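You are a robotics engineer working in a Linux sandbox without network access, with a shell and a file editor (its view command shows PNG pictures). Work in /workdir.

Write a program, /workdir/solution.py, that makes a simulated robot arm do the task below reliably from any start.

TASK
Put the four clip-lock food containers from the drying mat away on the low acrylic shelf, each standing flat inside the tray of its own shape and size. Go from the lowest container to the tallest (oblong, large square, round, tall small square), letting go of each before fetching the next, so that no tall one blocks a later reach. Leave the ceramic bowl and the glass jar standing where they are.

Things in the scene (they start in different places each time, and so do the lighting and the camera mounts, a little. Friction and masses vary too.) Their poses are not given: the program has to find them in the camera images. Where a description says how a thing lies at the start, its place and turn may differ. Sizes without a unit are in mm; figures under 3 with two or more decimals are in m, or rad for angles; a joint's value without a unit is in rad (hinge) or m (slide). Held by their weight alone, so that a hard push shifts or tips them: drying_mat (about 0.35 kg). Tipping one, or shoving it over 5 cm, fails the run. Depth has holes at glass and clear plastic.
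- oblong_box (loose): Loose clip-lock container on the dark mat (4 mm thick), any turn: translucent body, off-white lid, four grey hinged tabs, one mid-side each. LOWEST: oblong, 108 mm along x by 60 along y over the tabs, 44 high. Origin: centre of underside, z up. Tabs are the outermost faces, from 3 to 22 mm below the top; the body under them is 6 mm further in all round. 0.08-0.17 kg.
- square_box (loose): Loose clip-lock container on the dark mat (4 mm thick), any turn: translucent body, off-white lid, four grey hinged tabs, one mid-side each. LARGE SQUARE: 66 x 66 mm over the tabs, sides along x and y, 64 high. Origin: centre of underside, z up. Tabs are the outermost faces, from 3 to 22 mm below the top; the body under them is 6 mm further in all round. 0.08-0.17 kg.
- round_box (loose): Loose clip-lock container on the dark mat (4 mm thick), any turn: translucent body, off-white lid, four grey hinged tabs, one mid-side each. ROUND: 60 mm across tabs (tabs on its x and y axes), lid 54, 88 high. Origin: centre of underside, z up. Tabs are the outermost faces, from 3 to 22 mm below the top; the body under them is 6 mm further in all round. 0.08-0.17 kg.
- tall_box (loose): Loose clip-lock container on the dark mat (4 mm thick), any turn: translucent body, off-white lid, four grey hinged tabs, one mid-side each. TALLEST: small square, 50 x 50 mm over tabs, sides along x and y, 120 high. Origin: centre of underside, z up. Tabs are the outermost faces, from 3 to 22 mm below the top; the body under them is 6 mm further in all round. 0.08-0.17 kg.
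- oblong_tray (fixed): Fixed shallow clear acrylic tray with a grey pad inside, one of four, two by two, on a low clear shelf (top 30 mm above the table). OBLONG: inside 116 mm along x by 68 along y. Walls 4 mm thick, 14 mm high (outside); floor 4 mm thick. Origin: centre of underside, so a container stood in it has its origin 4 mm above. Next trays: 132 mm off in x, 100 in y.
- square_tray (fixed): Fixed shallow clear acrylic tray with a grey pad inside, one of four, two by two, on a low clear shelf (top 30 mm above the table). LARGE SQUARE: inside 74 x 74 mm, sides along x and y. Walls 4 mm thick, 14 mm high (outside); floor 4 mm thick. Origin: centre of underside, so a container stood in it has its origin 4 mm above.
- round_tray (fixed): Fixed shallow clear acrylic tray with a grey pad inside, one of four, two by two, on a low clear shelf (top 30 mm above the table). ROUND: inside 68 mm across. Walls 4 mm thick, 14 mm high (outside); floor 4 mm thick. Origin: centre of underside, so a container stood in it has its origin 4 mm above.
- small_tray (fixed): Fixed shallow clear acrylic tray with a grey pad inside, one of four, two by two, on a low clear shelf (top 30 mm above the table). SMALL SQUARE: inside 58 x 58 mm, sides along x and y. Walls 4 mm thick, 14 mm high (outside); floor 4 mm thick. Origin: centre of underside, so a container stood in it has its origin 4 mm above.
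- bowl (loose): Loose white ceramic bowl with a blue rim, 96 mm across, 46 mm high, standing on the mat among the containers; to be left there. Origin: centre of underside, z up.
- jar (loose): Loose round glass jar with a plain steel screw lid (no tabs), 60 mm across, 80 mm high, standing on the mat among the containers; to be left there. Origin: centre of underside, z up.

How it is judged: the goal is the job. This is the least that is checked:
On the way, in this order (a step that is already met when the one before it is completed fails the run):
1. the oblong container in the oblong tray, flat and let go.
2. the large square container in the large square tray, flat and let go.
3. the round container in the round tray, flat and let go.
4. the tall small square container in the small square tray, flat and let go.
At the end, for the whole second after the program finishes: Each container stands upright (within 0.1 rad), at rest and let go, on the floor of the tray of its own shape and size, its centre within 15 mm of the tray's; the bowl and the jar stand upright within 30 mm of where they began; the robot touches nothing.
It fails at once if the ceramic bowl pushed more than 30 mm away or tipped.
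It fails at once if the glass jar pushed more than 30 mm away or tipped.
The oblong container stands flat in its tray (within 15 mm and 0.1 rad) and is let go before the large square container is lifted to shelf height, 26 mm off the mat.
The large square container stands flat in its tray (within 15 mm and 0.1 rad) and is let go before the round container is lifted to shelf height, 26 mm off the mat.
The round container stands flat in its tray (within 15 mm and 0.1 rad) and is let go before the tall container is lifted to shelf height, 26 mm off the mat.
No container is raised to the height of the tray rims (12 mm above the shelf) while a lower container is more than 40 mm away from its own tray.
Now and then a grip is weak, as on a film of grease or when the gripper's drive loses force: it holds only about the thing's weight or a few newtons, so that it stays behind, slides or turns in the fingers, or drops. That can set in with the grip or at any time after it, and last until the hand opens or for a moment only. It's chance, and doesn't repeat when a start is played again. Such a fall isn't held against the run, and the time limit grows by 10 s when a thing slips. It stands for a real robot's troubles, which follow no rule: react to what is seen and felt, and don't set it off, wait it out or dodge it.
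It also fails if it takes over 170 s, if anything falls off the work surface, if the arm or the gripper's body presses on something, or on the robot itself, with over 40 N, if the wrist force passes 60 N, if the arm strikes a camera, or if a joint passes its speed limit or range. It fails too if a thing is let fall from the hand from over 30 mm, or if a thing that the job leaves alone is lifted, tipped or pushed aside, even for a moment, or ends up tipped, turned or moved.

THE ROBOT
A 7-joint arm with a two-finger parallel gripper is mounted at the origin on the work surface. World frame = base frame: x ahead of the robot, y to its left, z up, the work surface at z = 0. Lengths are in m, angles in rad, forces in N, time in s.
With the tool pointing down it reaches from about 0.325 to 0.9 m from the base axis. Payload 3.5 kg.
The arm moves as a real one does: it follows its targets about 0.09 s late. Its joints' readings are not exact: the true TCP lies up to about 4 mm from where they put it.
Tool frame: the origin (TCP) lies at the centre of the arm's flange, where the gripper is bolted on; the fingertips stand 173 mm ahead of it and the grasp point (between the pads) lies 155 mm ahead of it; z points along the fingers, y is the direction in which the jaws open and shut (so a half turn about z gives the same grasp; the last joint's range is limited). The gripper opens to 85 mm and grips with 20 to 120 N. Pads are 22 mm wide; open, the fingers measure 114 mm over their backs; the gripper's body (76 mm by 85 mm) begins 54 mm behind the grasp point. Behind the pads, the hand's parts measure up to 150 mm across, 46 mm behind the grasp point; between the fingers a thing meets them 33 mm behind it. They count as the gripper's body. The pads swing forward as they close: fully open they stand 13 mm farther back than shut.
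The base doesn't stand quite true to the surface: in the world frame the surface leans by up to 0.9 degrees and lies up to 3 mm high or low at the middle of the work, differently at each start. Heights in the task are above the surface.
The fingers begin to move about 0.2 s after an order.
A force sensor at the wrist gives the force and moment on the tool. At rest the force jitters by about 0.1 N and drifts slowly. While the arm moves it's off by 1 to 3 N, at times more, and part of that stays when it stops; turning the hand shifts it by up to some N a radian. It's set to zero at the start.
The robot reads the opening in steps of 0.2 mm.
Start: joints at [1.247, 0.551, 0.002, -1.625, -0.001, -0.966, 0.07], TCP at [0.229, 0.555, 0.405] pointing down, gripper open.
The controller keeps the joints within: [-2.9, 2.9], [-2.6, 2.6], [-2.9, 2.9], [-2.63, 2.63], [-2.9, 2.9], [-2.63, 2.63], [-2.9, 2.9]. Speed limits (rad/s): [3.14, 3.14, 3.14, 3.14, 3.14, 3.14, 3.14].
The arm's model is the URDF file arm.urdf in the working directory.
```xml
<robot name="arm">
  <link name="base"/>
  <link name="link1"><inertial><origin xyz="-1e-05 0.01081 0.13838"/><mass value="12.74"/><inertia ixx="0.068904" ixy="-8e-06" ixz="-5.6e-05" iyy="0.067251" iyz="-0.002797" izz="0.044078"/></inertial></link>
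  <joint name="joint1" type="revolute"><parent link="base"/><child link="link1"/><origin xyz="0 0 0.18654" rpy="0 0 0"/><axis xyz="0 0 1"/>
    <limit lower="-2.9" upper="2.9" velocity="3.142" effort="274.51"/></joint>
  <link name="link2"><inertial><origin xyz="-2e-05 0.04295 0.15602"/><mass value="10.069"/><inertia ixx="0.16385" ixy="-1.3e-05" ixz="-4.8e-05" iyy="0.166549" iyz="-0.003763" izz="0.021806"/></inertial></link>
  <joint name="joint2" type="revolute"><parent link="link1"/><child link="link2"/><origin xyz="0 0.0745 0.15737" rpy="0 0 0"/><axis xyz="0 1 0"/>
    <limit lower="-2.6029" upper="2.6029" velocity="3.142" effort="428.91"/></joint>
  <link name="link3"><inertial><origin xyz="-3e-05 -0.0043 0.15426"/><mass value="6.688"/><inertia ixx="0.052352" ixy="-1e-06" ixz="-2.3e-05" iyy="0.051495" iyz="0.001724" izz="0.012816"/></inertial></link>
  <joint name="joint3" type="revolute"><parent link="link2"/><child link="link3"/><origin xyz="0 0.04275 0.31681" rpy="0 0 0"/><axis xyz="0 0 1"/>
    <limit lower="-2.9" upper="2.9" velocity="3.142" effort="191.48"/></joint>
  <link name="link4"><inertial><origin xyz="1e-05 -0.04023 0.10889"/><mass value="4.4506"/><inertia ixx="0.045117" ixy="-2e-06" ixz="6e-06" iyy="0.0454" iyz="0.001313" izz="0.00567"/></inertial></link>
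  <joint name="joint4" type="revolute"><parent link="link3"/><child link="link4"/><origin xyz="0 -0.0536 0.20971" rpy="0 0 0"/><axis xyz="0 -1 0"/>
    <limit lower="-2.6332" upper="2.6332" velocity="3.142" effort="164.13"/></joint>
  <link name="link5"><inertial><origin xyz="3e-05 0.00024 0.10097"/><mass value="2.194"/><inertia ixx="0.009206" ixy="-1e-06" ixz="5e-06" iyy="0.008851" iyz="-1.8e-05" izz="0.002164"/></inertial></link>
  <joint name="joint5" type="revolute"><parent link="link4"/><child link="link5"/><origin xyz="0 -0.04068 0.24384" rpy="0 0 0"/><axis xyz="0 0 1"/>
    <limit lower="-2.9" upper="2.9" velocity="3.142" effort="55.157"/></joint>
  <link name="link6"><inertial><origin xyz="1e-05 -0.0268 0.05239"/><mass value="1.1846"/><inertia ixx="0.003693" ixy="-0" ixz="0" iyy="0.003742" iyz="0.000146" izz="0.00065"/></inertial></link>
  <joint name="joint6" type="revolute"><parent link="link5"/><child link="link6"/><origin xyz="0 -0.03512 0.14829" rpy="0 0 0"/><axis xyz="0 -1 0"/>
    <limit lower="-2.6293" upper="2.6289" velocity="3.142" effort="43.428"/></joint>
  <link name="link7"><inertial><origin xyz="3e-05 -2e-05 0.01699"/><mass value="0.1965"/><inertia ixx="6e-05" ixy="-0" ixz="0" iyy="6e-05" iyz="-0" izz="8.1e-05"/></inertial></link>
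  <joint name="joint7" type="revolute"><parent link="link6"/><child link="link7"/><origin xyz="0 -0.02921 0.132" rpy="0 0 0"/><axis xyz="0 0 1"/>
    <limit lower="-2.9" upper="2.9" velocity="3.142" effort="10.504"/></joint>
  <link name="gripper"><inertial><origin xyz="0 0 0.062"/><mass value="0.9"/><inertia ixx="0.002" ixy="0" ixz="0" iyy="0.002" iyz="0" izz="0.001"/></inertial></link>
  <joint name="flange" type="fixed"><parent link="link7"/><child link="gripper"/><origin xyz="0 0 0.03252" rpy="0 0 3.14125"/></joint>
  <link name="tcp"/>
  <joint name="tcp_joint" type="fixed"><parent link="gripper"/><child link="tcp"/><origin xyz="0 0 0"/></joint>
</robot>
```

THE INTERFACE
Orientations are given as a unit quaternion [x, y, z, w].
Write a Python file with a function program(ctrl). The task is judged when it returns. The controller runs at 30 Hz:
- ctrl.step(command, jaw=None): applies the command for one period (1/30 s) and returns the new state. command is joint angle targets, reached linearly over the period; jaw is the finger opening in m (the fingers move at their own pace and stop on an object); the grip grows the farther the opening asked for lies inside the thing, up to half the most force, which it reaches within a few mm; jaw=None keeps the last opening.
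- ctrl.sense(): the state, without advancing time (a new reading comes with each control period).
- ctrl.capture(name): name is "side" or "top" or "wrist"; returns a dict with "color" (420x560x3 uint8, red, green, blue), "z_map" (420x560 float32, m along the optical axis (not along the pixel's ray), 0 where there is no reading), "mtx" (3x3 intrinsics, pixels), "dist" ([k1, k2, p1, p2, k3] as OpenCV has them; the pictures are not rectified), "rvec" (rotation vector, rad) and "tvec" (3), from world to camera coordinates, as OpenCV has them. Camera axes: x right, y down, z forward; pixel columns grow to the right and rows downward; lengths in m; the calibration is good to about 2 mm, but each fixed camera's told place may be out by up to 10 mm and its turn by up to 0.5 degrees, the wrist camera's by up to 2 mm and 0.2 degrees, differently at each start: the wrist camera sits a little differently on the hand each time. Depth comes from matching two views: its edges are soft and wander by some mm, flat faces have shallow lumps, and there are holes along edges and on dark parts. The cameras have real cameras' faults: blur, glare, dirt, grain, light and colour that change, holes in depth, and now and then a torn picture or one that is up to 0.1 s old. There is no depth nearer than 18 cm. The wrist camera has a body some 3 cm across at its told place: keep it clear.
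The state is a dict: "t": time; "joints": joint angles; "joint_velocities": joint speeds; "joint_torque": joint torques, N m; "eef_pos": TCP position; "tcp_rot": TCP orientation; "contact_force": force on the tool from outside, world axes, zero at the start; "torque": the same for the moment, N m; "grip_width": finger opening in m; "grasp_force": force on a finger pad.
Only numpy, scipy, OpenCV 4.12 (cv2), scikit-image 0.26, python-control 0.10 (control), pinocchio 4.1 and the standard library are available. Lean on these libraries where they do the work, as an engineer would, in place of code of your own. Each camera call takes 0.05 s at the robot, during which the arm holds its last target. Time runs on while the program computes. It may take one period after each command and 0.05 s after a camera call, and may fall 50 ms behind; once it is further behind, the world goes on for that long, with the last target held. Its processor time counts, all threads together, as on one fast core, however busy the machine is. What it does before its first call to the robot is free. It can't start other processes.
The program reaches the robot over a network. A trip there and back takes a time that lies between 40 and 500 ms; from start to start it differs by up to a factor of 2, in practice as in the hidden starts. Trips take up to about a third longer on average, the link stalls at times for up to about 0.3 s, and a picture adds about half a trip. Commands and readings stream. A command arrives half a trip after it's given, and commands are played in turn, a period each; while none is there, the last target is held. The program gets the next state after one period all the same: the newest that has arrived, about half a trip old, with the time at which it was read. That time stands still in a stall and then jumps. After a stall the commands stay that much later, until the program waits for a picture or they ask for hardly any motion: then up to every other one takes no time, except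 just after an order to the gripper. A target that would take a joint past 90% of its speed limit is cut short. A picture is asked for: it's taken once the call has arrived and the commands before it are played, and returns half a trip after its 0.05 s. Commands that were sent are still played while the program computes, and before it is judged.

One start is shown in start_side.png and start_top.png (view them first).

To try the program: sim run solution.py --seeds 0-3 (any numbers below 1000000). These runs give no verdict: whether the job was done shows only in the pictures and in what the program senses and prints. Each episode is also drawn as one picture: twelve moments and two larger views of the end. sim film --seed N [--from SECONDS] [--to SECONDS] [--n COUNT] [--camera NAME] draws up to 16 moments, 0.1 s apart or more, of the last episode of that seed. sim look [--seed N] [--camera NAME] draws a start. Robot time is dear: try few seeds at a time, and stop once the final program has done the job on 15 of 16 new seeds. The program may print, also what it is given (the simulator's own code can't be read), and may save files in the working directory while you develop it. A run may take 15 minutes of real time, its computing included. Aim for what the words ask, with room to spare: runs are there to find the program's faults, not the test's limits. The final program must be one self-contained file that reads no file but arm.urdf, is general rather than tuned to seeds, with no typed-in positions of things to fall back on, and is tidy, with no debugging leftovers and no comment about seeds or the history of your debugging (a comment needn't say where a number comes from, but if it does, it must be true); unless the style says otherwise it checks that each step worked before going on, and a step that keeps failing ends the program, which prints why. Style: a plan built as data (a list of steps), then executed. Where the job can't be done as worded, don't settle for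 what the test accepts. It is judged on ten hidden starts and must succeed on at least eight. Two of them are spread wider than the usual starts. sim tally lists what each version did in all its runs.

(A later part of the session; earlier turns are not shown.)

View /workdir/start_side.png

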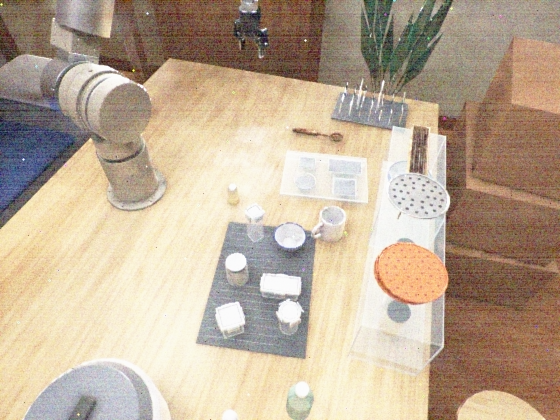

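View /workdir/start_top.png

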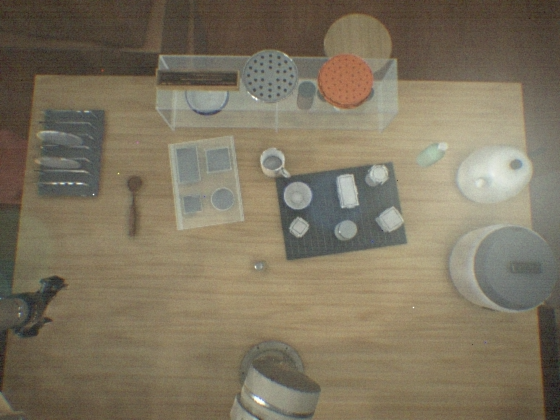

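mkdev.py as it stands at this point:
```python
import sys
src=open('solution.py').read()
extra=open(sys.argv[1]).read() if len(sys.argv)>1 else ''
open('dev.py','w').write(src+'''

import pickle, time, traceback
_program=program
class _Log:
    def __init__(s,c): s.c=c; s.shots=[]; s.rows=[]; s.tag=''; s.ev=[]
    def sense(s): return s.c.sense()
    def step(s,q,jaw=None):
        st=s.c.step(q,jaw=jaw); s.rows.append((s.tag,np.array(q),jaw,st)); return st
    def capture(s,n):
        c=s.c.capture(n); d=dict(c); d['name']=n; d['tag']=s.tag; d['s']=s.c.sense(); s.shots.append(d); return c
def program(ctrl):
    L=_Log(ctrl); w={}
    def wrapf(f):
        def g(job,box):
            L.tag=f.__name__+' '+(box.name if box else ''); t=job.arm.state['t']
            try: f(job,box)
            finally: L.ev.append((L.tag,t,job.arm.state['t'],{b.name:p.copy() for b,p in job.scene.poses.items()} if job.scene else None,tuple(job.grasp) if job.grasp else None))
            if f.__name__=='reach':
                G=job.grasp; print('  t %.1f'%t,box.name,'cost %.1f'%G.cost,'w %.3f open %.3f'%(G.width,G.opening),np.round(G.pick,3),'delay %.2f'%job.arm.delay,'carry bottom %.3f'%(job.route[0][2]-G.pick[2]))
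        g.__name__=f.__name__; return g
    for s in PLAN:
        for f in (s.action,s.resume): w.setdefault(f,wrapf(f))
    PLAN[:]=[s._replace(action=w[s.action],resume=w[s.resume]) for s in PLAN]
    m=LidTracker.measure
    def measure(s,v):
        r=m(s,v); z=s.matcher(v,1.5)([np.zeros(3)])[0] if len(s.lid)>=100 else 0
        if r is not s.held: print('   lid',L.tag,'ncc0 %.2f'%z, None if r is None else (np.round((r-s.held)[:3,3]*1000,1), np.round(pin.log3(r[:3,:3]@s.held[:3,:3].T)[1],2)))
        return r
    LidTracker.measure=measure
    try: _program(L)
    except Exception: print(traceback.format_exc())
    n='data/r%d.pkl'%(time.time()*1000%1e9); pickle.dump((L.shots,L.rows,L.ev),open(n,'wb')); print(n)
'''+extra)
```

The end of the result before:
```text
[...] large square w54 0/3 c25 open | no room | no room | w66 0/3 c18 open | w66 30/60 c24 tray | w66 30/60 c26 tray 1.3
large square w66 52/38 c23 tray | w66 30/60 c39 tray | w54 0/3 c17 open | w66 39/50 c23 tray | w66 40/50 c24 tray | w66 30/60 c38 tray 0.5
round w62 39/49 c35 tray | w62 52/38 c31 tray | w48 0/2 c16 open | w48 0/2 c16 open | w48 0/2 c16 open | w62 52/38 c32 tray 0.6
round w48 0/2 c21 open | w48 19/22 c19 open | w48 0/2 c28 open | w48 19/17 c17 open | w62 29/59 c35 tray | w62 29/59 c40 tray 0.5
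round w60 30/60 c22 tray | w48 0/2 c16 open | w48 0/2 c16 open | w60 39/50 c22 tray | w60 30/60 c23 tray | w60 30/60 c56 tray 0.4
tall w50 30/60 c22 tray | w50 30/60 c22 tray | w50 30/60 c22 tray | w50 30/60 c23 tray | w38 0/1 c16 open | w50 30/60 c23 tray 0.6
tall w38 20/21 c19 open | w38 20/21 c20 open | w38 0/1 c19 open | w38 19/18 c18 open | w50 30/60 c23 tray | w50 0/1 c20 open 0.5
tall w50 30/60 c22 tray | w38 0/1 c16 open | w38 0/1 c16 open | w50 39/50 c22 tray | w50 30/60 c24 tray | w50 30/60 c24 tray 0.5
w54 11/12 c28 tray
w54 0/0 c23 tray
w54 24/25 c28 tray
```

```bash
cd /workdir; sed -i "s/if len(s.lid)>=100 else 0//" mkdev.py; sed "s/^TIP=.*/TIP={}/" inj_tip.py > i1.py; python mkdev.py i1.py; sim run dev.py --seeds 2; sed "/jaw+=/d; s/^TIP=.*/TIP={'round':(.45,-.25,.95,0),'tall':(.47,-.2,-.3,.6)}/" inj_tip.py > i2.py; python mkdev.py i2.py; sim run dev.py --seeds 3
```

```text
seed 2: stopped at 110.01 s: the program stopped with an error, or used up its computing time (110.01 s, 5.12 s of it while the program computed)
  peaks (forces smoothed over 0.04 s; joint_speed as a share of its limit): {'wrist_N': 14.83, 'joint_speed': 0.6}
  printed:
    Traceback (most recent call last):
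      File "/workdir/dev.py", line 1200, in program
        n='data/r%d.pkl'%(time.time()*1000%1e9); pickle.dump((L.shots,L.rows,L.ev),open(n,'wb')); print(n)
                                                 ~~~~~~~~~~~^^^^^^^^^^^^^^^^^^^^^^^^^^^^^^^^^^^^
    OSError: [Errno 27] File too large
      t 6.7 oblong cost 16.7 w 0.060 open 0.078 [ 0.521 -0.141  0.03   0.     0.     0.176] delay 0.29 carry bottom 0.069
    The oblong container is in its tray: 1.1 mm off centre, +0.2 mm high, leaning 0.002 rad.
      t 23.8 large square cost 18.7 w 0.066 open 0.084 [ 0.373 -0.387  0.051  0.204 -0.046 -1.794] delay 0.28 carry bottom 0.110
    At 31.5 s, carry (large square) failed: it slipped out of the hand.
        fit large square 715 0.66 [ 0.456 -0.246  0.024] lean 1.41 [0.98 0.09 0.16]
        fit large square 1345 0.66 [ 0.456 -0.248  0.024] lean 1.41 [0.98 0.11 0.16]
      t 36.9 large square cost 21.2 w 0.054 open 0.072 [ 0.478 -0.246  0.037  0.026 -0.156  0.108] delay 0.28 carry bottom 0.145
    At 50.2 s, verify (large square) failed: it lies on open ground and has yet to be stood up.
        fit large square 797 0.80 [ 0.499 -0.074  0.022] lean 1.42 [0.61 0.78 0.15]
        fit large square 1512 0.77 [ 0.497 -0.074  0.024] lean 1.44 [0.63 0.76 0.13]
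      t 54.4 large square cost 22.7 w 0.066 open 0.084 [ 0.529 -0.036  0.034 -0.433  0.364  0.881] delay 0.28 carry bottom 0.093
    The large square container is in its tray: 1.0 mm off centre, +1.2 mm high, leaning 0.007 rad.
      t 71.5 round cost 15.6 w 0.060 open 0.078 [ 0.484 -0.372  0.066  0.     0.     0.273] delay 0.29 carry bottom 0.124
    The round container is in its tray: 2.0 mm off centre, +0.9 mm high, leaning 0.012 rad.
      t 90.4 tall cost 15.6 w 0.050 open 0.068 [ 0.547 -0.276  0.101  0.     0.     0.101] delay 0.28 carry bottom 0.069
    The tall container is in its tray: 0.9 mm off centre, +1.4 mm high, leaning 0.011 rad.
    The oblong container is in its tray: 2.3 mm off centre, +0.7 mm high, leaning 0.007 rad.
    The large square container is in its tray: 1.1 mm off centre, +1.4 mm high, leaning 0.007 rad.
    The round container is in its tray: 1.4 mm off centre, +0.8 mm high, leaning 0.009 rad.
    All four containers are in their trays.
seed 2 drawn, picture: /workdir/pics/film_40_2.png
1 run
seed 3: stopped at 157.48 s: the program stopped with an error, or used up its computing time (157.48 s, 6.17 s of it while the program computed)
  peaks (forces smoothed over 0.04 s; joint_speed as a share of its limit): {'wrist_N': 13.64, 'joint_speed': 0.6}
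  printed:
    Traceback (most recent call last):
      File "/workdir/dev.py", line 1200, in program
        n='data/r%d.pkl'%(time.time()*1000%1e9); pickle.dump((L.shots,L.rows,L.ev),open(n,'wb')); print(n)
                                                 ~~~~~~~~~~~^^^^^^^^^^^^^^^^^^^^^^^^^^^^^^^^^^^^
    OSError: [Errno 27] File too large
      t 6.2 oblong cost 16.5 w 0.060 open 0.078 [ 0.55  -0.03   0.033  0.     0.     0.28 ] delay 0.28 carry bottom 0.066
    The oblong container is in its tray: 1.0 mm off centre, +0.0 mm high, leaning 0.002 rad.
      t 21.4 large square cost 15.8 w 0.066 open 0.084 [ 0.455 -0.279  0.043  0.     0.    -1.559] delay 0.27 carry bottom 0.146
    The large square container is in its tray: 1.3 mm off centre, +0.2 mm high, leaning 0.005 rad.
      t 39.3 round cost 15.6 w 0.060 open 0.078 [ 0.475 -0.182  0.07   0.    -0.    -0.046] delay 0.27 carry bottom 0.100
    At 50.6 s, carry (round) failed: it slipped out of the hand.
        fit round 612 0.58 [ 0.478 -0.212  0.026] lean 1.48 [ 0.76 -0.64  0.09]
        fit round 1287 0.65 [ 0.475 -0.217  0.026] lean 1.50 [ 0.81 -0.58  0.07]
      t 56.2 round cost 18.1 w 0.048 open 0.066 [ 0.49  -0.228  0.037 -0.018 -0.079 -0.625] delay 0.27 carry bottom 0.035
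    At 69.9 s, verify (round) failed: it lies on open ground and has yet to be stood up.
        fit round 574 0.58 [ 0.399 -0.251  0.024] lean 1.48 [ 0.85 -0.53  0.09]
        fit round 1130 0.61 [ 0.4   -0.249  0.024] lean 1.49 [ 0.83 -0.55  0.08]
      t 74.6 round cost 22.0 w 0.060 open 0.078 [ 0.459 -0.288  0.035  0.254  0.362 -0.587] delay 0.27 carry bottom 0.162
    The round container is in its tray: 4.5 mm off centre, -0.3 mm high, leaning 0.001 rad.
      t 94.5 tall cost 15.6 w 0.050 open 0.068 [ 0.422 -0.082  0.104  0.    -0.    -0.867] delay 0.30 carry bottom 0.119
    At 105.7 s, carry (tall) failed: it slipped out of the hand.
        fit tall 449 0.54 [ 0.419 -0.216  0.022] lean 1.53 [0.88 0.48 0.04]
        fit tall 974 0.67 [ 0.421 -0.22   0.017] lean 1.48 [0.86 0.5  0.09]
      t 110.3 tall cost 16.5 w 0.038 open 0.056 [ 0.477 -0.187  0.028  0.055 -0.069  0.53 ] delay 0.26 carry bottom 0.035
    At 125.8 s, verify (tall) failed: it lies on open ground and has yet to be stood up.
        fit tall 492 0.70 [ 0.341 -0.242  0.014] lean 1.46 [0.87 0.47 0.11]
        fit tall 1002 0.76 [ 0.343 -0.248  0.016] lean 1.48 [0.86 0.51 0.09]
      t 130.1 tall cost 20.4 w 0.050 open 0.068 [ 0.432 -0.195  0.023 -0.302  0.525 -2.601] delay 0.30 carry bottom 0.203
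    The tall container is in its tray: 10.2 mm off centre, -0.8 mm high, leaning 0.009 rad.
    The oblong container is in its tray: 1.7 mm off centre, -0.1 mm high, leaning 0.002 rad.
    The large square container is in its tray: 2.5 mm off centre, -0.1 mm high, leaning 0.007 rad.
    The round container is in its tray: 6.3 mm off centre, -0.8 mm high, leaning 0.006 rad.
    All four containers are in their trays.
seed 3 drawn, picture: /workdir/pics/film_41_3.png
1 run
```

View /workdir/pics/film_41_3.png

```bash
cd /workdir; wc solution.py; awk 'length>120{print FILENAME": "FNR": "length}' solution.py; sed -n 1,520p solution.py | grep -n -E "^(def|class) " ; sed -n '520,830p' solution.py
```

```bash
cd /workdir; sed -n '830,$p' solution.py
```

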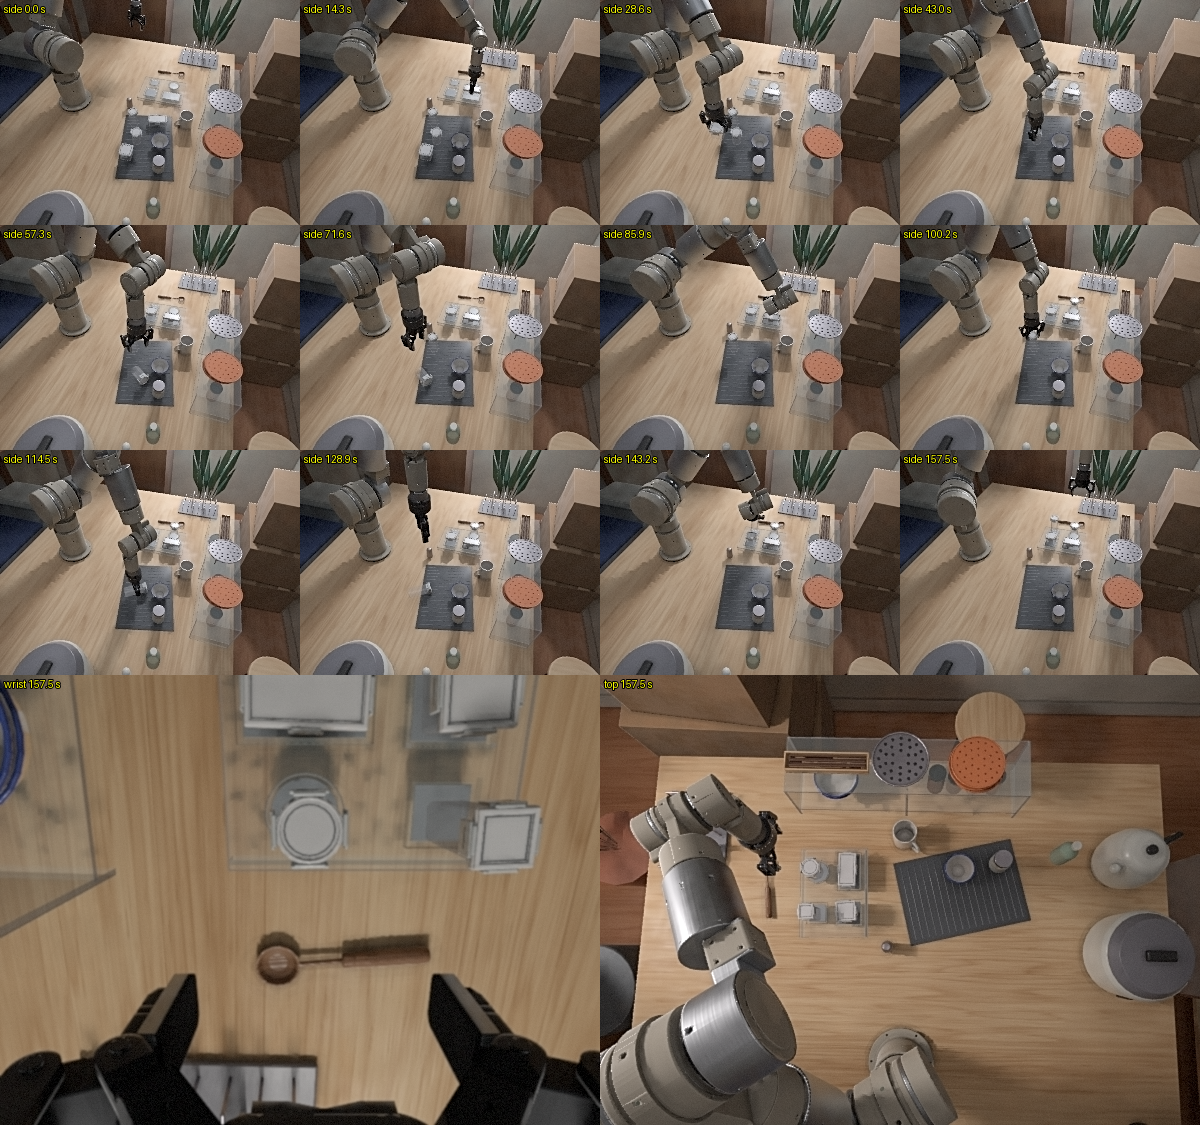

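```text
 1167  6248 54322 solution.py
solution.py: 963: 124
32:class StepFailed(Exception):
38:def frame(xyz=(0, 0, 0), rotvec=(0, 0, 0)):
44:def turn(angle):
48:def apply(T, points):
52:def inv(T):
56:def wrap(angle):
60:def lean(T):
65:def span(low, high, step):
69:def box_skin(low, high, step):
75:def prism_distance(points, half, z_low, z_high, circular=False):
85:def plate(half, z, circular=False, rim=np.inf):
92:def thinned(points, count):
97:class Box:
155:def pad_advance(opening):
160:def pad_centre(opening):
165:def hand_points(opening):
184:def tool_frame(pose):
189:def hand_pose(tool):
199:def raised(pose, dz):
203:def at_height(pose, z):
207:class Arm:
321:def pixel_rays(mtx, dist, rows, columns):
327:class View:
396:def in_reach(points, margin=0.0):
401:class Patch:
419:def assign(costs, worst, what):
428:def find_trays(view, tolerance):
441:def find_lids(view):
459:def fit_cap(box, points, start, upright=False):
478:def agreement(view, box, pose):
497:def refine_upright(view, box, guess):
519:def lid_slope(view, box, pose):
    """The angle between a standing container's lid and the table."""
    points = view.points[view.solid]
    lid = points[prism_distance(apply(inv(pose), points), box.half(0.008), box.height - 0.012,
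                                box.height + 0.012, box.circular) < 0]
    plane = np.linalg.lstsq(np.c_[lid[:, :2], np.ones(len(lid))], lid[:, 2], rcond=None)[0]
    return np.linalg.norm(plane[:2] - view.table[:2])


def fit_any_way_up(view, box, points):
    """The pose, standing, leaning or lying, that best explains a cluster, with its agreement."""
    sample = thinned(points, 300)
    centre = np.median(points, 0)
    top = np.r_[centre[:2], np.percentile(points[:, 2], 70)]
    starts = [frame(top) @ turn(yaw) @ frame((0, 0, -box.height)) for yaw in np.arange(0, box.turns[1], 0.4)]
    for yaw, roll in product(np.arange(0, 2 * np.pi, np.pi / 4), (0, np.pi / 4) if box.circular else (0,)):
        starts.append(frame(top - [0, 0, box.width / 2 - 0.003]) @ turn(yaw) @ frame(rotvec=(np.pi / 2, 0, 0))
                      @ turn(roll) @ frame((0, 0, 0.010 - box.height)))
    fits = [fit_cap(box, sample, start) for start in starts]

    def score(pose, misfit):
        skin = apply(pose, box.skin)
        supported = -0.015 < np.min(skin[:, 2] - view.ground(skin)) < TRAY_RIM + 0.010
        return agreement(view, box, pose) - 150 * misfit if supported else -1

    return max(((score(pose, misfit), pose) for pose, misfit in fits), key=lambda fit: fit[0])


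class LidTracker:
    """Tells how a held container has moved between the pads, from the dark groove round its lid.

    The lid is too near the wrist camera for depth. Between flat pads the container can only
    slide along tool x and z and turn about tool y.
    """

    def __init__(self, view, box, grasp, tool):
        grid = plate(box.half(0.005), box.height - box.LID_RECESS, box.circular, rim=0.011)
        self.held, self.to_camera = grasp.held, view.to_camera @ tool
        self.pivot = frame((0, 0, pad_centre(grasp.width)))
        lid = apply(grasp.held, grid)
        visible = view.in_frame(view.pixels(apply(self.to_camera, lid)), border=30)
        self.lid = thinned(lid[visible], 900)
        sight = inv(self.to_camera)[:3, 3] - lid.mean(0)
        self.blind = len(self.lid) < 100 or grasp.held[:3, 2] @ sight < 0.25 * np.linalg.norm(sight)
        self.view = view

    def motion(self, x):
        return self.pivot @ frame((x[0], 0, x[1]), (0, x[2] * 30, 0)) @ inv(self.pivot)

    def sample(self, image, motions):
        in_camera = np.array([apply(self.to_camera @ self.motion(x), self.lid) for x in motions])
        values = cv2.remap(image, self.view.pixels(in_camera).astype(np.float32), None, cv2.INTER_LINEAR)
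        values -= values.mean(1, keepdims=True)
        return values / (np.linalg.norm(values, axis=1, keepdims=True) + 1e-6)

    def matcher(self, view, blur):
        def lines(gray):
            smooth = cv2.GaussianBlur(gray, (0, 0), 1.0)
            filled = cv2.morphologyEx(smooth, cv2.MORPH_CLOSE, np.ones((9, 9), np.uint8))
            return cv2.GaussianBlur(np.minimum((filled - smooth) / (filled + 5), 0.25), (0, 0), blur)

        reference, image = self.sample(lines(self.view.gray), [np.zeros(3)])[0], lines(view.gray)
        return lambda motions: self.sample(image, motions) @ reference

    def measure(self, view):
        """The container's pose in the tool frame now, or None if the lid is not recognised."""
        match = self.matcher(view, 1.5)
        unmoved = match([np.zeros(3)])[0]
        if unmoved > 0.8:
            return self.held
        grid = np.array(list(product(span(-0.008, 0.008, 0.002), span(-0.002, 0.028, 0.002),
                                     span(-0.016, 0.016, 0.004))))
        starts = grid[np.argsort(-self.matcher(view, 3.0)(grid))[:4]]
        best = min((minimize(lambda x: -match([x])[0], x, method="Nelder-Mead", options=dict(
            initial_simplex=np.vstack([x, x + 0.001 * np.eye(3)]), xatol=1e-4, fatol=1e-3, maxfev=120))
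            for x in [np.zeros(3), *starts]), key=lambda result: result.fun)
        if -best.fun < 0.55:
            return None
        if np.abs(best.x).max() < 0.002 or -best.fun < unmoved + 0.1:
            return self.held
        return self.motion(best.x) @ self.held


# ------------------------------------------------------------------------ obstacles and planning

class HeightMap:
    """The top of whatever stands on the table, as z on a 2 mm grid."""
    CELL, CORNER, SHAPE, EMPTY = 0.002, np.array([0.15, -0.75]), (450, 750), -1.0

    def __init__(self, z=None):
        self.z = np.full(self.SHAPE, self.EMPTY, np.float32) if z is None else z

    def copy(self):
        return HeightMap(self.z.copy())

    def cells(self, points):
        index = np.rint((points[..., :2] - self.CORNER) / self.CELL).astype(int)
        return np.clip(index[..., 0], 0, self.SHAPE[0] - 1), np.clip(index[..., 1], 0, self.SHAPE[1] - 1)

    def add(self, points):
        np.maximum.at(self.z, self.cells(points), points[:, 2].astype(np.float32))

    def below(self, points):
        return self.z[self.cells(points)]

    def widened(self, radius):
        size = 2 * round(radius / self.CELL) + 1
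        return HeightMap(cv2.dilate(self.z, cv2.getStructuringElement(cv2.MORPH_ELLIPSE, (size, size))))


class Scene:
    """What is known of the table: where the containers and trays are, and what else is in the way."""

    def __init__(self, top_view):
        self.top_view = top_view
        self.trays = find_trays(top_view, 0.016)
        self.poses, self.jar = find_lids(top_view)
        self.table = top_view.table
        self.fixed = HeightMap()

    def shelf_centre(self):
        return np.mean([tray[:3, 3] for tray in self.trays.values()], 0)

    def ground(self, points):
        return points[..., :2] @ self.table[:2] + self.table[2]

    def clear_of(self, points, boxes, margin):
        keep = np.ones(len(points), bool)
        for box in boxes:
            keep &= box.distance(apply(inv(self.poses[box]), points)) > margin
        return keep

    def standing_points(self, view):
        return view.points[ndimage.binary_opening(view.solid & (view.heights > 0.012) & (view.heights < 0.32))]

    def align(self, view):
        """Take the trays from the wrist camera, and shift what the top camera saw to agree."""
        trays = find_trays(view, 0.008)
        old, new = (np.array([t[box][:3, 3] for box in BOXES]) for t in (self.trays, trays))
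        if np.abs(new - old).max() > 0.04:
            raise StepFailed("the cameras disagree about the trays")
        shift = (new - old).mean(0)
        top = self.top_view
        seen = top.points[(top.depth > 0) & (top.heights > 0.018) & (top.heights < 0.32) & ~self.modelled(top)]
        self.fixed.add(seen + shift + [0, 0, 0.025])    # from so far, thin rims read too low
        self.fixed.add(self.clear_things() + shift)
        self.fixed = self.fixed.widened(0.002)
        self.poses = {box: frame(shift) @ pose for box, pose in self.poses.items()}
        self.jar = frame(shift) @ self.jar
        self.trays = trays
        self.table = self.table + [0, 0, shift[2] - self.table[:2] @ shift[:2]]

    def modelled(self, view):
        """The pixels on or next to the containers' and the jar's lids and the trays' pads."""
        outlines = [apply(self.jar, plate((JAR_RADIUS, JAR_RADIUS), JAR_HEIGHT, circular=True))]
        for box in BOXES:
            outlines += [apply(self.poses[box], plate(box.half(), box.height, box.circular)),
                         apply(self.trays[box], plate(box.half(), 0, box.circular))]
        mask = np.zeros(view.depth.shape, np.uint8)
        for outline in outlines:
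            cv2.fillConvexPoly(mask, cv2.convexHull(np.int32(view.pixels(apply(view.to_camera, outline)) + 0.5)), 1)
        return cv2.dilate(mask, np.ones((7, 7), np.uint8)) > 0

    def clear_things(self):
        """Large, light holes in the top camera's depth, other than the shelf, count as tall things."""
        view = self.top_view
        holes = (view.depth == 0) & (view.gray > 0.55 * np.median(view.gray[np.abs(view.heights) < 0.003]))
        labels, _ = ndimage.label(ndimage.binary_opening(holes, iterations=3))
        feet = view.eye + view.rays * ((view.ground(view.eye) - view.eye[2]) / view.rays[..., 2:])
        known = np.array([pose[:2, 3] for pose in [*self.poses.values(), self.jar, *self.trays.values()]])
        things = [np.empty((0, 3))]
        for label in range(1, labels.max() + 1):
            outline = feet[labels == label]
            if np.linalg.norm(known - outline[:, :2].mean(0), axis=1).min() > 0.12:
                things.append(outline + [0, 0, 0.23])
        return np.vstack(things)

    def refresh(self, view, boxes):
        """Correct the poses of those containers that show well in the view; tell if there were any."""
        found = {box: pose for box in boxes if (pose := refine_upright(view, box, self.poses[box])) is not None}
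        self.poses.update(found)
        return bool(found)

    def remap(self, view):
        """Replace the map with what the wrist camera sees, where it has a sight of it."""
        sight = HeightMap()
        sight.add(view.points[view.solid])
        cells = np.argwhere((sight.widened(0.002).z > HeightMap.EMPTY) & (self.fixed.z > HeightMap.EMPTY))
        tops = np.c_[cells * HeightMap.CELL + HeightMap.CORNER, self.fixed.z[tuple(cells.T)]]
        in_sight = view.in_frame(view.pixels(apply(view.to_camera, tops))) & (tops[:, 2] < 0.14)
        self.fixed.z[tuple(cells[in_sight].T)] = HeightMap.EMPTY
        seen = self.standing_points(view)
        self.fixed.add(seen[self.clear_of(seen, BOXES, 0.012)])

    def furniture(self):
        """Everything but the containers."""
        heights = self.fixed.copy()
        heights.add(apply(self.jar, plate((JAR_RADIUS, JAR_RADIUS), JAR_HEIGHT, circular=True)))
        shelf = self.trays[BOXES[0]].copy()
        shelf[:3, 3] = self.shelf_centre()
        heights.add(apply(shelf, plate((0.145, 0.108), SHELF - TRAY_FLOOR)))
        for box, tray in self.trays.items():
            heights.add(apply(tray, plate(box.tray_half, 0, box.circular)))
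            heights.add(apply(tray, plate(box.tray_half + 0.004, TRAY_RIM - TRAY_FLOOR, box.circular, rim=0.004)))
        return heights

    def obstacles(self, box, view):
        """Everything but one container, with whatever else shows in the view."""
        heights = self.furniture()
        for other, pose in self.poses.items():
            if other != box:
                heights.add(apply(pose, other.skin))
        seen = self.standing_points(view)
        heights.add(seen[self.clear_of(seen, [box], 0.012)])
        return heights

    def strays(self, view, box):
        """Clusters of points that stand above the furniture and are not another container."""
        mask = view.solid & (view.heights > 0.016) & (view.heights < 0.20) & in_reach(view.points, 0.08)
        points = view.points[mask]
        mask[mask] = ((points[:, 2] > self.furniture().widened(0.008).below(points) + 0.008)
                      & self.clear_of(points, [other for other in BOXES if other != box], 0.006))
        labels, _ = ndimage.label(ndimage.binary_dilation(mask, iterations=4))
        sizes = np.bincount(labels[mask], minlength=1)
        return [view.points[mask & (labels == label)] for label in np.argsort(-sizes)[:3] if sizes[label] > 120]


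Grip = namedtuple("Grip", "held width cost")    # held: the container's pose in the tool frame
Grasp = namedtuple("Grasp", "held width opening pick place seat cost")    # seat: where the container goes
CLEARANCES = (0.002, 0.004, 0.006, 0.008, 0.010, 0.014)


def make_grip(box, yaw, tilt, depth, shift, width, cost):
    """A grip with the pads `depth` below the top and `shift` off the axis, or None if the hand would foul."""
    tool = (turn(yaw) @ frame((shift, 0, box.height - depth), (0, tilt, 0))
            @ frame(rotvec=(np.pi, 0, 0)) @ frame((0, 0, -pad_centre(width))))
    fingers, hand = (box.distance(apply(tool, points)).min() for points in hand_points(width + 0.003))
    return Grip(inv(tool), width, cost) if hand > 0.004 and fingers > -0.0005 else None


def top_grips(box):
    """Grips that can stand a container in its tray: by two tabs or, if it is long, near an end of its lid."""
    tilts = np.radians([0, -12, 12, -25, 25, -38, 38, -50, 50, -60, 60])    # the steep ones suit a fallen container
    shifts = (0, -0.009, 0.009) + ((-0.033, 0.033, -0.041, 0.041) if box.length > box.width else ())
    for yaw, tilt, depth, shift in product(box.turns, tilts, (0.014, 0.008, 0.003), shifts):
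        cost = 3 * abs(tilt) + 150 * (0.014 - depth) + 200 * abs(shift)
        width = box.width if abs(shift) < box.TAB_HALF_WIDTH else box.width - 0.006
        yield make_grip(box, yaw, tilt, depth, shift, width, cost)
        if box.circular and abs(tilt) > 0.6:    # it may lie on the corners of two tabs
            yield make_grip(box, yaw + np.pi / 4, tilt, depth, shift, width + 0.002, cost + 10)


def side_grips(box):
    """Grips across a container that lies on its side."""
    depths = [0.014, *np.arange(0.040, box.height - 0.012, 0.014)]
    for yaw, tilt, depth, shift, side in product(box.rolls, np.radians([90, 70, 110, 125]), depths,
                                                 (0.006, 0.013), (1, -1)):
        width = box.width if depth < 0.022 else box.width - 0.012
        yield make_grip(box, yaw, side * tilt, depth, side * shift, width, 100 * abs(depth - box.height / 2))


TOP_GRIPS, SIDE_GRIPS = ({box: list(filter(None, grips(box))) for box in BOXES} for grips in (top_grips, side_grips))


def lowest(box, pose):
    return apply(pose, box.skin)[:, 2].min()


class GraspPlanner:
    """Chooses how to take one container, and where to, among the obstacles."""

    def __init__(self, arm, scene, box, obstacles):
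        self.arm, self.scene, self.box, self.obstacles = arm, scene, box, obstacles
        self.layers = [obstacles.widened(radius).z for radius in CLEARANCES]

    def crowding(self, tool, opening, floor):
        """A cost that grows as the hand comes nearer to things; infinite if it would touch."""
        points = apply(tool, np.vstack(hand_points(opening)))
        if points[:, 2].min() < floor + 0.007:
            return np.inf
        cells = self.obstacles.cells(points)
        return min((0.08 / r for r, layer in zip(CLEARANCES, self.layers)
                    if np.all(points[:, 2] > layer[cells] + 0.4 * r)), default=np.inf)

    def best(self, pose, grips, seats):
        """The grip and seat that leave the hand the most room at both ends, or None."""
        def twist(hand):
            return hand[5] - np.arctan2(hand[1], hand[0])

        floor = max(lowest(self.box, pose), self.scene.ground(pose[:3, 3]))
        seat_floor = min(lowest(self.box, seat) for seat in seats)
        options = []
        for held, width, cost in grips:
            tool = pose @ inv(held)
            if tool[2, 2] > -0.54 or abs(twist(pick := hand_pose(tool))) > 2.7:
                continue
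            pick_cost, opening = min((self.crowding(tool, width + gap, floor) + 0.07 / gap, width + gap)
                                     for gap in (0.018, 0.011))
            for seat in seats if pick_cost < np.inf else ():
                place = hand_pose(seat @ inv(held))
                total = (cost + pick_cost + self.crowding(seat @ inv(held), width + RELEASE_GAP, seat_floor)
                         + 3 * np.hypot(*pick[3:5]) + 0.3 * (abs(twist(pick)) + abs(twist(place) - twist(pick))))
                if total < np.inf and abs(twist(place)) < 2.7 and np.hypot(*place[3:5]) < 1.1:
                    options.append(Grasp(held, width, opening, pick, place, seat, total))
        for grasp in sorted(options, key=lambda option: option.cost)[:40]:
            over_pick, over_place = at_height(grasp.pick, TRAVEL_Z), at_height(grasp.place, TRAVEL_Z)
            if self.arm.can_visit(over_pick, grasp.pick, over_pick, over_place, grasp.place):
                return grasp
        return None

    def to_tray(self, pose):
        tray = self.scene.trays[self.box]
```

```text
        tray = self.scene.trays[self.box]
        return self.best(pose, TOP_GRIPS[self.box], [tray @ turn(yaw) for yaw in self.box.turns])

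    def to_open_ground(self, pose):
        """For a fallen container that cannot be stood up where it lies: lay it where it can be."""
        box = self.box
        room = ndimage.distance_transform_edt(self.obstacles.z == HeightMap.EMPTY) * HeightMap.CELL
        spots = np.array([(r * np.cos(a), r * np.sin(a), 0)
                          for r, a in product(span(0.42, 0.66, 0.04), span(-0.8, 0.8, 0.08))])
        merit = np.minimum(room[self.obstacles.cells(spots)], 0.13) - 0.05 * np.linalg.norm(spots - pose[:3, 3], axis=1)
        heading = np.arctan2(pose[1, 2], pose[0, 2])
        for spot, swing in product(spots[np.argsort(-merit)[:3]], np.radians([0, 45, -45, 90, -90, 135, -135, 180])):
            lying = (frame(spot) @ turn(heading + swing) @ frame(rotvec=(0, np.pi / 2 - 0.004 / box.height, 0))
                     @ frame((0, 0, -0.6 * box.height)))
            seats = [lying @ turn(roll) for roll in box.rolls]
            seats = [frame((0, 0, self.scene.ground(spot) + MAT / 2 - lowest(box, seat))) @ seat for seat in seats]
            if self.to_tray(seats[0]) and (grasp := self.best(pose, SIDE_GRIPS[box], seats)):
                return grasp
        return None


def plan_route(arm, box, grasp, obstacles):
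    """A level curve from over the container to over its seat: round things if it can be, else over them."""
    start, end = raised(grasp.pick, 0.015), raised(grasp.place, 0.035)
    load = np.vstack([thinned(np.vstack(hand_points(grasp.width)), 700), apply(grasp.held, thinned(box.skin, 600))])
    u = np.linspace(0, 1, 48)[:, None]
    straight = start + u * (end - start)
    shapes = np.array([apply(tool_frame(pose), load) - pose[:3] for pose in straight])
    along = (end - start)[:2]
    sideways = np.r_[np.array([-along[1], along[0]]) / max(np.linalg.norm(along), 0.1), 0, 0, 0, 0]
    wide, wider = obstacles.widened(0.014), obstacles.widened(0.050)
    routes = []
    for a, b in product(np.linspace(-0.3, 0.3, 7), repeat=2):
        route = straight + 3 * u * (1 - u) * ((1 - u) * a + u * b) * sideways
        radius = np.hypot(route[:, 0], route[:, 1])
        if radius.min() < min(REACH[0] + 0.02, radius[0], radius[-1]):
            continue
        z = np.max(np.maximum(wide.below(shapes + route[:, None, :3]), MAT) - shapes[..., 2]) + 0.025
        z = max(z, start[2], end[2])
        legs = np.linalg.norm(np.diff(route[:, :2], axis=0), axis=1)
        over_things = wider.below(route[1:]) > HeightMap.EMPTY
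        route[:, 2] = z
        routes.append((np.sum(legs * (1 + 3 * over_things)) + 3 * z, route))
    for _, route in sorted(routes, key=lambda r: r[0]):
        if arm.can_visit(*route[::12], route[-1]):
            return route
    raise StepFailed("there is no way to carry it")


# --------------------------------------------------------------------------------------- steps

class Job:
    """The steps of the plan and what they hand on to each other."""

    def __init__(self, ctrl):
        self.arm = Arm(ctrl)
        self.scene = self.view = self.grasp = self.route = self.tracker = None
        self.held = None        # pose in the tool frame of the container in the hand
        self.astray = set()     # containers that fell and have not been found yet
        self.seated = set()     # containers last seen standing properly in their trays
        self.falls = 0
        self.retries = 0        # times the job came back to this step; each changes the point of view

    def travel(self, pose):
        """Take the empty hand up, then across to a pose that is above the containers."""
        arm = self.arm
        if arm.pose[2] < TRAVEL_Z - 0.001:
            arm.move(at_height(arm.pose, TRAVEL_Z))
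        arm.move(pose, speed=0.7)

    def look_at(self, point, z, yaw=None):
        """A wrist picture, the grasp point at height z, with the point clear of the fingers."""
        bearing = np.arctan2(point[1], point[0])
        yaw = (bearing if yaw is None else yaw) + 0.5 * self.retries * (-1) ** self.retries
        yaw = bearing + np.clip(wrap(yaw - bearing), -2.5, 2.5)
        z += 0.02 * self.retries
        ahead = 0.078 - 0.14 * (z + 0.125 - point[2])
        xy = point[:2] - ahead * np.array([np.cos(yaw), np.sin(yaw)])
        xy *= np.clip(np.linalg.norm(xy), REACH[0] + 0.01, REACH[1] - 0.08) / np.linalg.norm(xy)
        self.travel(np.r_[xy, z, 0, 0, yaw])
        self.arm.jaw = MAX_OPENING
        self.arm.settle()
        self.view = self.arm.look("wrist")
        return self.view

    def grip_fault(self):
        return "it slipped out of the hand" if self.arm.state["grip_width"] < self.grasp.width - 0.016 else None

    def check_grip(self):
        if fault := self.grip_fault():
            raise StepFailed(fault)

    def look_in_hand(self):
        """The held container's pose in the tool frame as it is now, or None if that cannot be told."""
        self.arm.hold(0.2)
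        for _ in range(0 if self.tracker.blind else 2):
            view = self.arm.look("wrist")
            self.check_grip()
            if (held := self.tracker.measure(view)) is not None:
                return held
        return None

    def lower_until_touch(self, lowest_z):
        """Creep down until the wrist feels a floor, slowly enough for the link's delay."""
        arm = self.arm
        arm.settle()
        zero, clock = arm.state["contact_force"][2], arm.state["t"]
        step = DT * np.clip(0.0015 / (arm.delay + 0.1), 0.002, 0.006)
        while arm.pose[2] > lowest_z:
            self.check_grip()
            if arm.state["contact_force"][2] - zero > 3.5:
                arm.move(at_height(arm.pose, arm.measured_pose()[2]), speed=0.02)
                return
            pose = raised(arm.pose, -step if arm.state["t"] > clock else 0)    # wait while the link stalls
            clock, q = arm.state["t"], arm.solve(pose, arm.q)
            if q is None:
                raise StepFailed("the floor is out of the arm's reach")
            arm.pose = pose
            arm.send(q)

    def open_hand(self):
        opening = min(self.grasp.opening, self.grasp.width + RELEASE_GAP)
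        return self.arm.set_jaw(opening, lambda state: state["grip_width"] > opening - 0.002)

    def seating(self, box):
        """Note whether the container, as last seen, stands properly in its tray; describe how it stands."""
        pose, tray = self.scene.poses[box], self.scene.trays[box]
        offset = pose[:3, 3] - tray[:3, 3]
        slope = lid_slope(self.view, box, pose) if lean(pose) < 0.1 else lean(pose)
        if np.hypot(*offset[:2]) < 0.011 and abs(offset[2]) < 0.005 and slope < 0.06:
            self.seated.add(box)
        else:
            self.seated.discard(box)
        return f"{np.hypot(*offset[:2]) * 1000:.1f} mm off centre, {offset[2] * 1000:+.1f} mm high, leaning {slope:.3f} rad"

    def search(self, box, last_seen):
        """Look round the place where a container was last seen, then closely at the likeliest find."""
        def best_in(view):
            self.scene.refresh(view, [other for other in BOXES if other != box])
            return max((fit_any_way_up(view, box, points) for points in self.scene.strays(view, box)),
                       key=lambda fit: fit[0], default=(-1, None))

        for offset in ((0, 0), (-0.18, 0), (0.18, 0), (0, 0.3), (0, -0.3)):
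            score, pose = best_in(self.look_at(np.r_[last_seen[:2] + offset, 0.05], 0.36))
            for yaw in (None, np.arctan2(last_seen[1], last_seen[0]) + np.pi / 2):
                if score > 0.0:
                    centre = apply(pose, np.array([0, 0, 0.7 * box.height]))
                    score, pose = best_in(self.look_at(centre, max(TRAVEL_Z, centre[2] + 0.13), yaw))
                    if score > 0.45:
                        return pose
        raise StepFailed("it is not to be found")

    # The actions that the plan is made of.

    def survey(self, _):
        self.scene = Scene(self.arm.look("top"))

    def map_shelf(self, _):
        self.scene.align(self.look_at(self.scene.shelf_centre(), 0.34))

    def map_mat(self, _):
        scene = self.scene
        centres = np.array([pose[:3, 3] for pose in [*scene.poses.values(), scene.jar]])
        view = self.look_at((centres.min(0) + centres.max(0)) / 2 + [0, 0, 0.06], 0.42, yaw=0.0)
        if not scene.refresh(view, BOXES):
            raise StepFailed("the containers are not where the top camera showed them")
        for lid in view.flat_patches(MAT + JAR_HEIGHT, 0.005):
            if np.linalg.norm(lid.pose[:2, 3] - scene.jar[:2, 3]) < 0.015 and lid.size.min() > 0.046:
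                scene.jar[:2, 3] = lid.pose[:2, 3]
        scene.remap(view)

    def locate(self, box):
        guess, pose = self.scene.poses[box], None
        lid = apply(guess, np.array([0, 0, box.height]))
        if box not in self.astray and lean(guess) < 0.1:
            view = self.look_at(lid, TRAVEL_Z + box.height / 4)
            pose = refine_upright(view, box, guess)
        if pose is None or lid_slope(self.view, box, pose) > 0.06:
            pose = self.search(box, lid)
        self.scene.poses[box] = pose
        self.astray.discard(box)
        self.seating(box)

    def prepare(self, box):
        obstacles = self.scene.obstacles(box, self.view)
        planner, pose = GraspPlanner(self.arm, self.scene, box, obstacles), self.scene.poses[box]
        grasp = planner.to_tray(pose) or (planner.to_open_ground(pose) if lean(pose) > 0.7 else None)
        if grasp is None:
            raise StepFailed("there is no room for the hand to grip it")
        self.grasp = grasp
        self.route = plan_route(self.arm, box, self.grasp, obstacles)

    def reach(self, _):
        arm, pick = self.arm, self.grasp.pick
        arm.jaw = self.grasp.opening
        self.travel(at_height(pick, max(TRAVEL_Z - 0.02, pick[2] + 0.05)))
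        arm.move(raised(pick, 0.035), speed=0.4)
        arm.move(pick, speed=0.08, watch=arm.bump_guard())
        arm.settle()

    def grip(self, box):
        arm, width = self.arm, self.grasp.width
        for opening in np.arange(arm.jaw, width - 0.008, -0.001):    # gently: the pads swing down as they close
            arm.jaw = opening
            arm.hold(DT)
        firm = arm.set_jaw(width - 0.020, lambda state: state["grasp_force"] > 25)
        arm.hold(0.2)
        if not firm or not -0.007 < arm.state["grip_width"] - width < 0.008:
            raise StepFailed(f"the grip is not sound ({arm.state['grip_width'] * 1000:.0f} mm, "
                             f"{arm.state['grasp_force']:.0f} N)")
        self.held = self.grasp.held
        self.tracker = LidTracker(arm.look("wrist"), box, self.grasp, tool_frame(arm.pose))

    def lift(self, _):
        """Lift a little and see that the container came along."""
        self.arm.move(raised(self.arm.pose, 0.010), speed=0.1)
        held = self.look_in_hand()
        if held is not None and held is not self.held:
            raise StepFailed("it slides between the fingers")
        if self.arm.state["grasp_force"] < 15:
            raise StepFailed("the grip has gone weak")

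    def carry(self, _):
        self.arm.move(self.route[0], speed=0.35, watch=self.grip_fault)
        self.arm.follow(self.route, speed=0.4, watch=self.grip_fault)

    def set_down(self, box):
        """See how the container hangs, line it up with the tray and lower it, in two stages, to the floor."""
        arm = self.arm
        for gap in (0.028, 0.005):
            held = self.look_in_hand()
            if self.tracker.blind:
                gap = max(gap, 0.020)
            elif held is None:    # it may hang as low as its farthest corner allows
                corner = np.linalg.norm(apply(self.held, box.skin) - [0, 0, GRASP_POINT], axis=1).max()
                gap = corner + 0.025 - (self.grasp.place[2] - lowest(box, self.grasp.seat))
            elif held is not self.grasp.held:
                self.held, gap = held, gap + 0.005
            seated = hand_pose(self.grasp.seat @ inv(self.held))
            seated[5] = arm.pose[5] + wrap(seated[5] - arm.pose[5])
            if np.linalg.norm((seated - arm.pose)[:2]) > 0.001:
                arm.move(at_height(seated, max(arm.pose[2], seated[2] + 0.02)), speed=0.15, watch=self.grip_fault)
            arm.move(raised(seated, gap), speed=0.3 if gap > 0.02 else 0.1, watch=self.grip_fault)
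        self.lower_until_touch(seated[2] - 0.004)

    def release(self, box):
        self.scene.poses[box], self.held = tool_frame(self.arm.pose) @ self.held, None
        if not self.open_hand():
            raise StepFailed("the hand does not open")
        self.arm.move(raised(self.arm.pose, 0.04), speed=0.2)

    def verify(self, box):
        if lean(self.scene.poses[box]) > 1.2:
            raise StepFailed("it lies on open ground and has yet to be stood up")
        tray = self.scene.trays[box]
        lid = apply(tray, np.array([0, 0, box.height]))
        pose = refine_upright(self.look_at(lid, TRAVEL_Z + box.height / 2, self.arm.pose[5]), box, tray)
        if pose is None:
            raise StepFailed("it is not standing in its tray")
        self.scene.poses[box] = pose
        report = self.seating(box)
        if box not in self.seated:
            raise StepFailed("it is " + report)
        print(f"The {box.name} container is in its tray: {report}.")

    def park(self, _):
        self.travel(at_height(self.arm.pose, 0.30))
        self.arm.settle()

    def free_hand(self, box):
        """After a failed step: put down what is still in the hand, and open it."""
        arm = self.arm
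        if self.held is not None:
            with suppress(StepFailed):
                bottom = apply(tool_frame(arm.pose) @ self.held, box.skin)
                self.lower_until_touch(arm.pose[2] - np.min(bottom[:, 2] - self.scene.ground(bottom)) + MAT)
            self.scene.poses[box], self.held = tool_frame(arm.pose) @ self.held, None
            if self.grip_fault() and arm.pose[2] > self.grasp.pick[2] + 0.012:
                self.astray.add(box)
                self.falls += 1
        if self.grasp is not None and arm.jaw < self.grasp.width:
            self.open_hand()


# ---------------------------------------------------------------------------------------- plan

# resume: the action, for the same container, to go back to after a failure.
# needed: a test of (job, box); the step is passed over when it is false.
Step = namedtuple("Step", "action box resume needed", defaults=[lambda job, box: True])
MAX_FAILURES = 4


def not_in_tray(job, box):
    return box not in job.seated


def something_fell(job, _):
    return job.falls > 0


def stow(box):
    """The steps that put one container away."""
    moves = (Job.prepare, Job.reach, Job.grip, Job.lift, Job.carry, Job.set_down, Job.release)
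    return [Step(Job.locate, box, Job.locate),
            *[Step(action, box, Job.locate, not_in_tray) for action in moves],
            Step(Job.verify, box, Job.locate)]


PLAN = [Step(Job.survey, None, Job.survey),
        Step(Job.map_shelf, None, Job.map_shelf),
        Step(Job.map_mat, None, Job.map_mat),
        *[step for box in BOXES for step in stow(box)],
        *[Step(Job.verify, box, Job.locate, something_fell) for box in BOXES[:-1]],
        Step(Job.park, None, Job.park)]


def program(ctrl):
    job, failures, index = Job(ctrl), Counter(), 0
    while index < len(PLAN):
        step = PLAN[index]
        job.retries = sum(count for failed, count in failures.items()
                          if (failed.resume, failed.box) == (step.action, step.box)) % MAX_FAILURES
        try:
            if step.needed(job, step.box):
                step.action(job, step.box)
            index += 1
        except StepFailed as failure:
            label = step.action.__name__ + (f" ({step.box.name})" if step.box else "")
            print(f"At {job.arm.state['t']:.1f} s, {label} failed: {failure}.")
            job.free_hand(step.box)
            failures[step] += 1
            if failures[step] >= MAX_FAILURES:
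                print(f"Giving up: {label} failed {MAX_FAILURES} times, last because {failure}.")
                with suppress(StepFailed):
                    job.park(None)
                return
            index = [(s.action, s.box) for s in PLAN].index((step.resume, step.box))
    print("All four containers are in their trays.")
```

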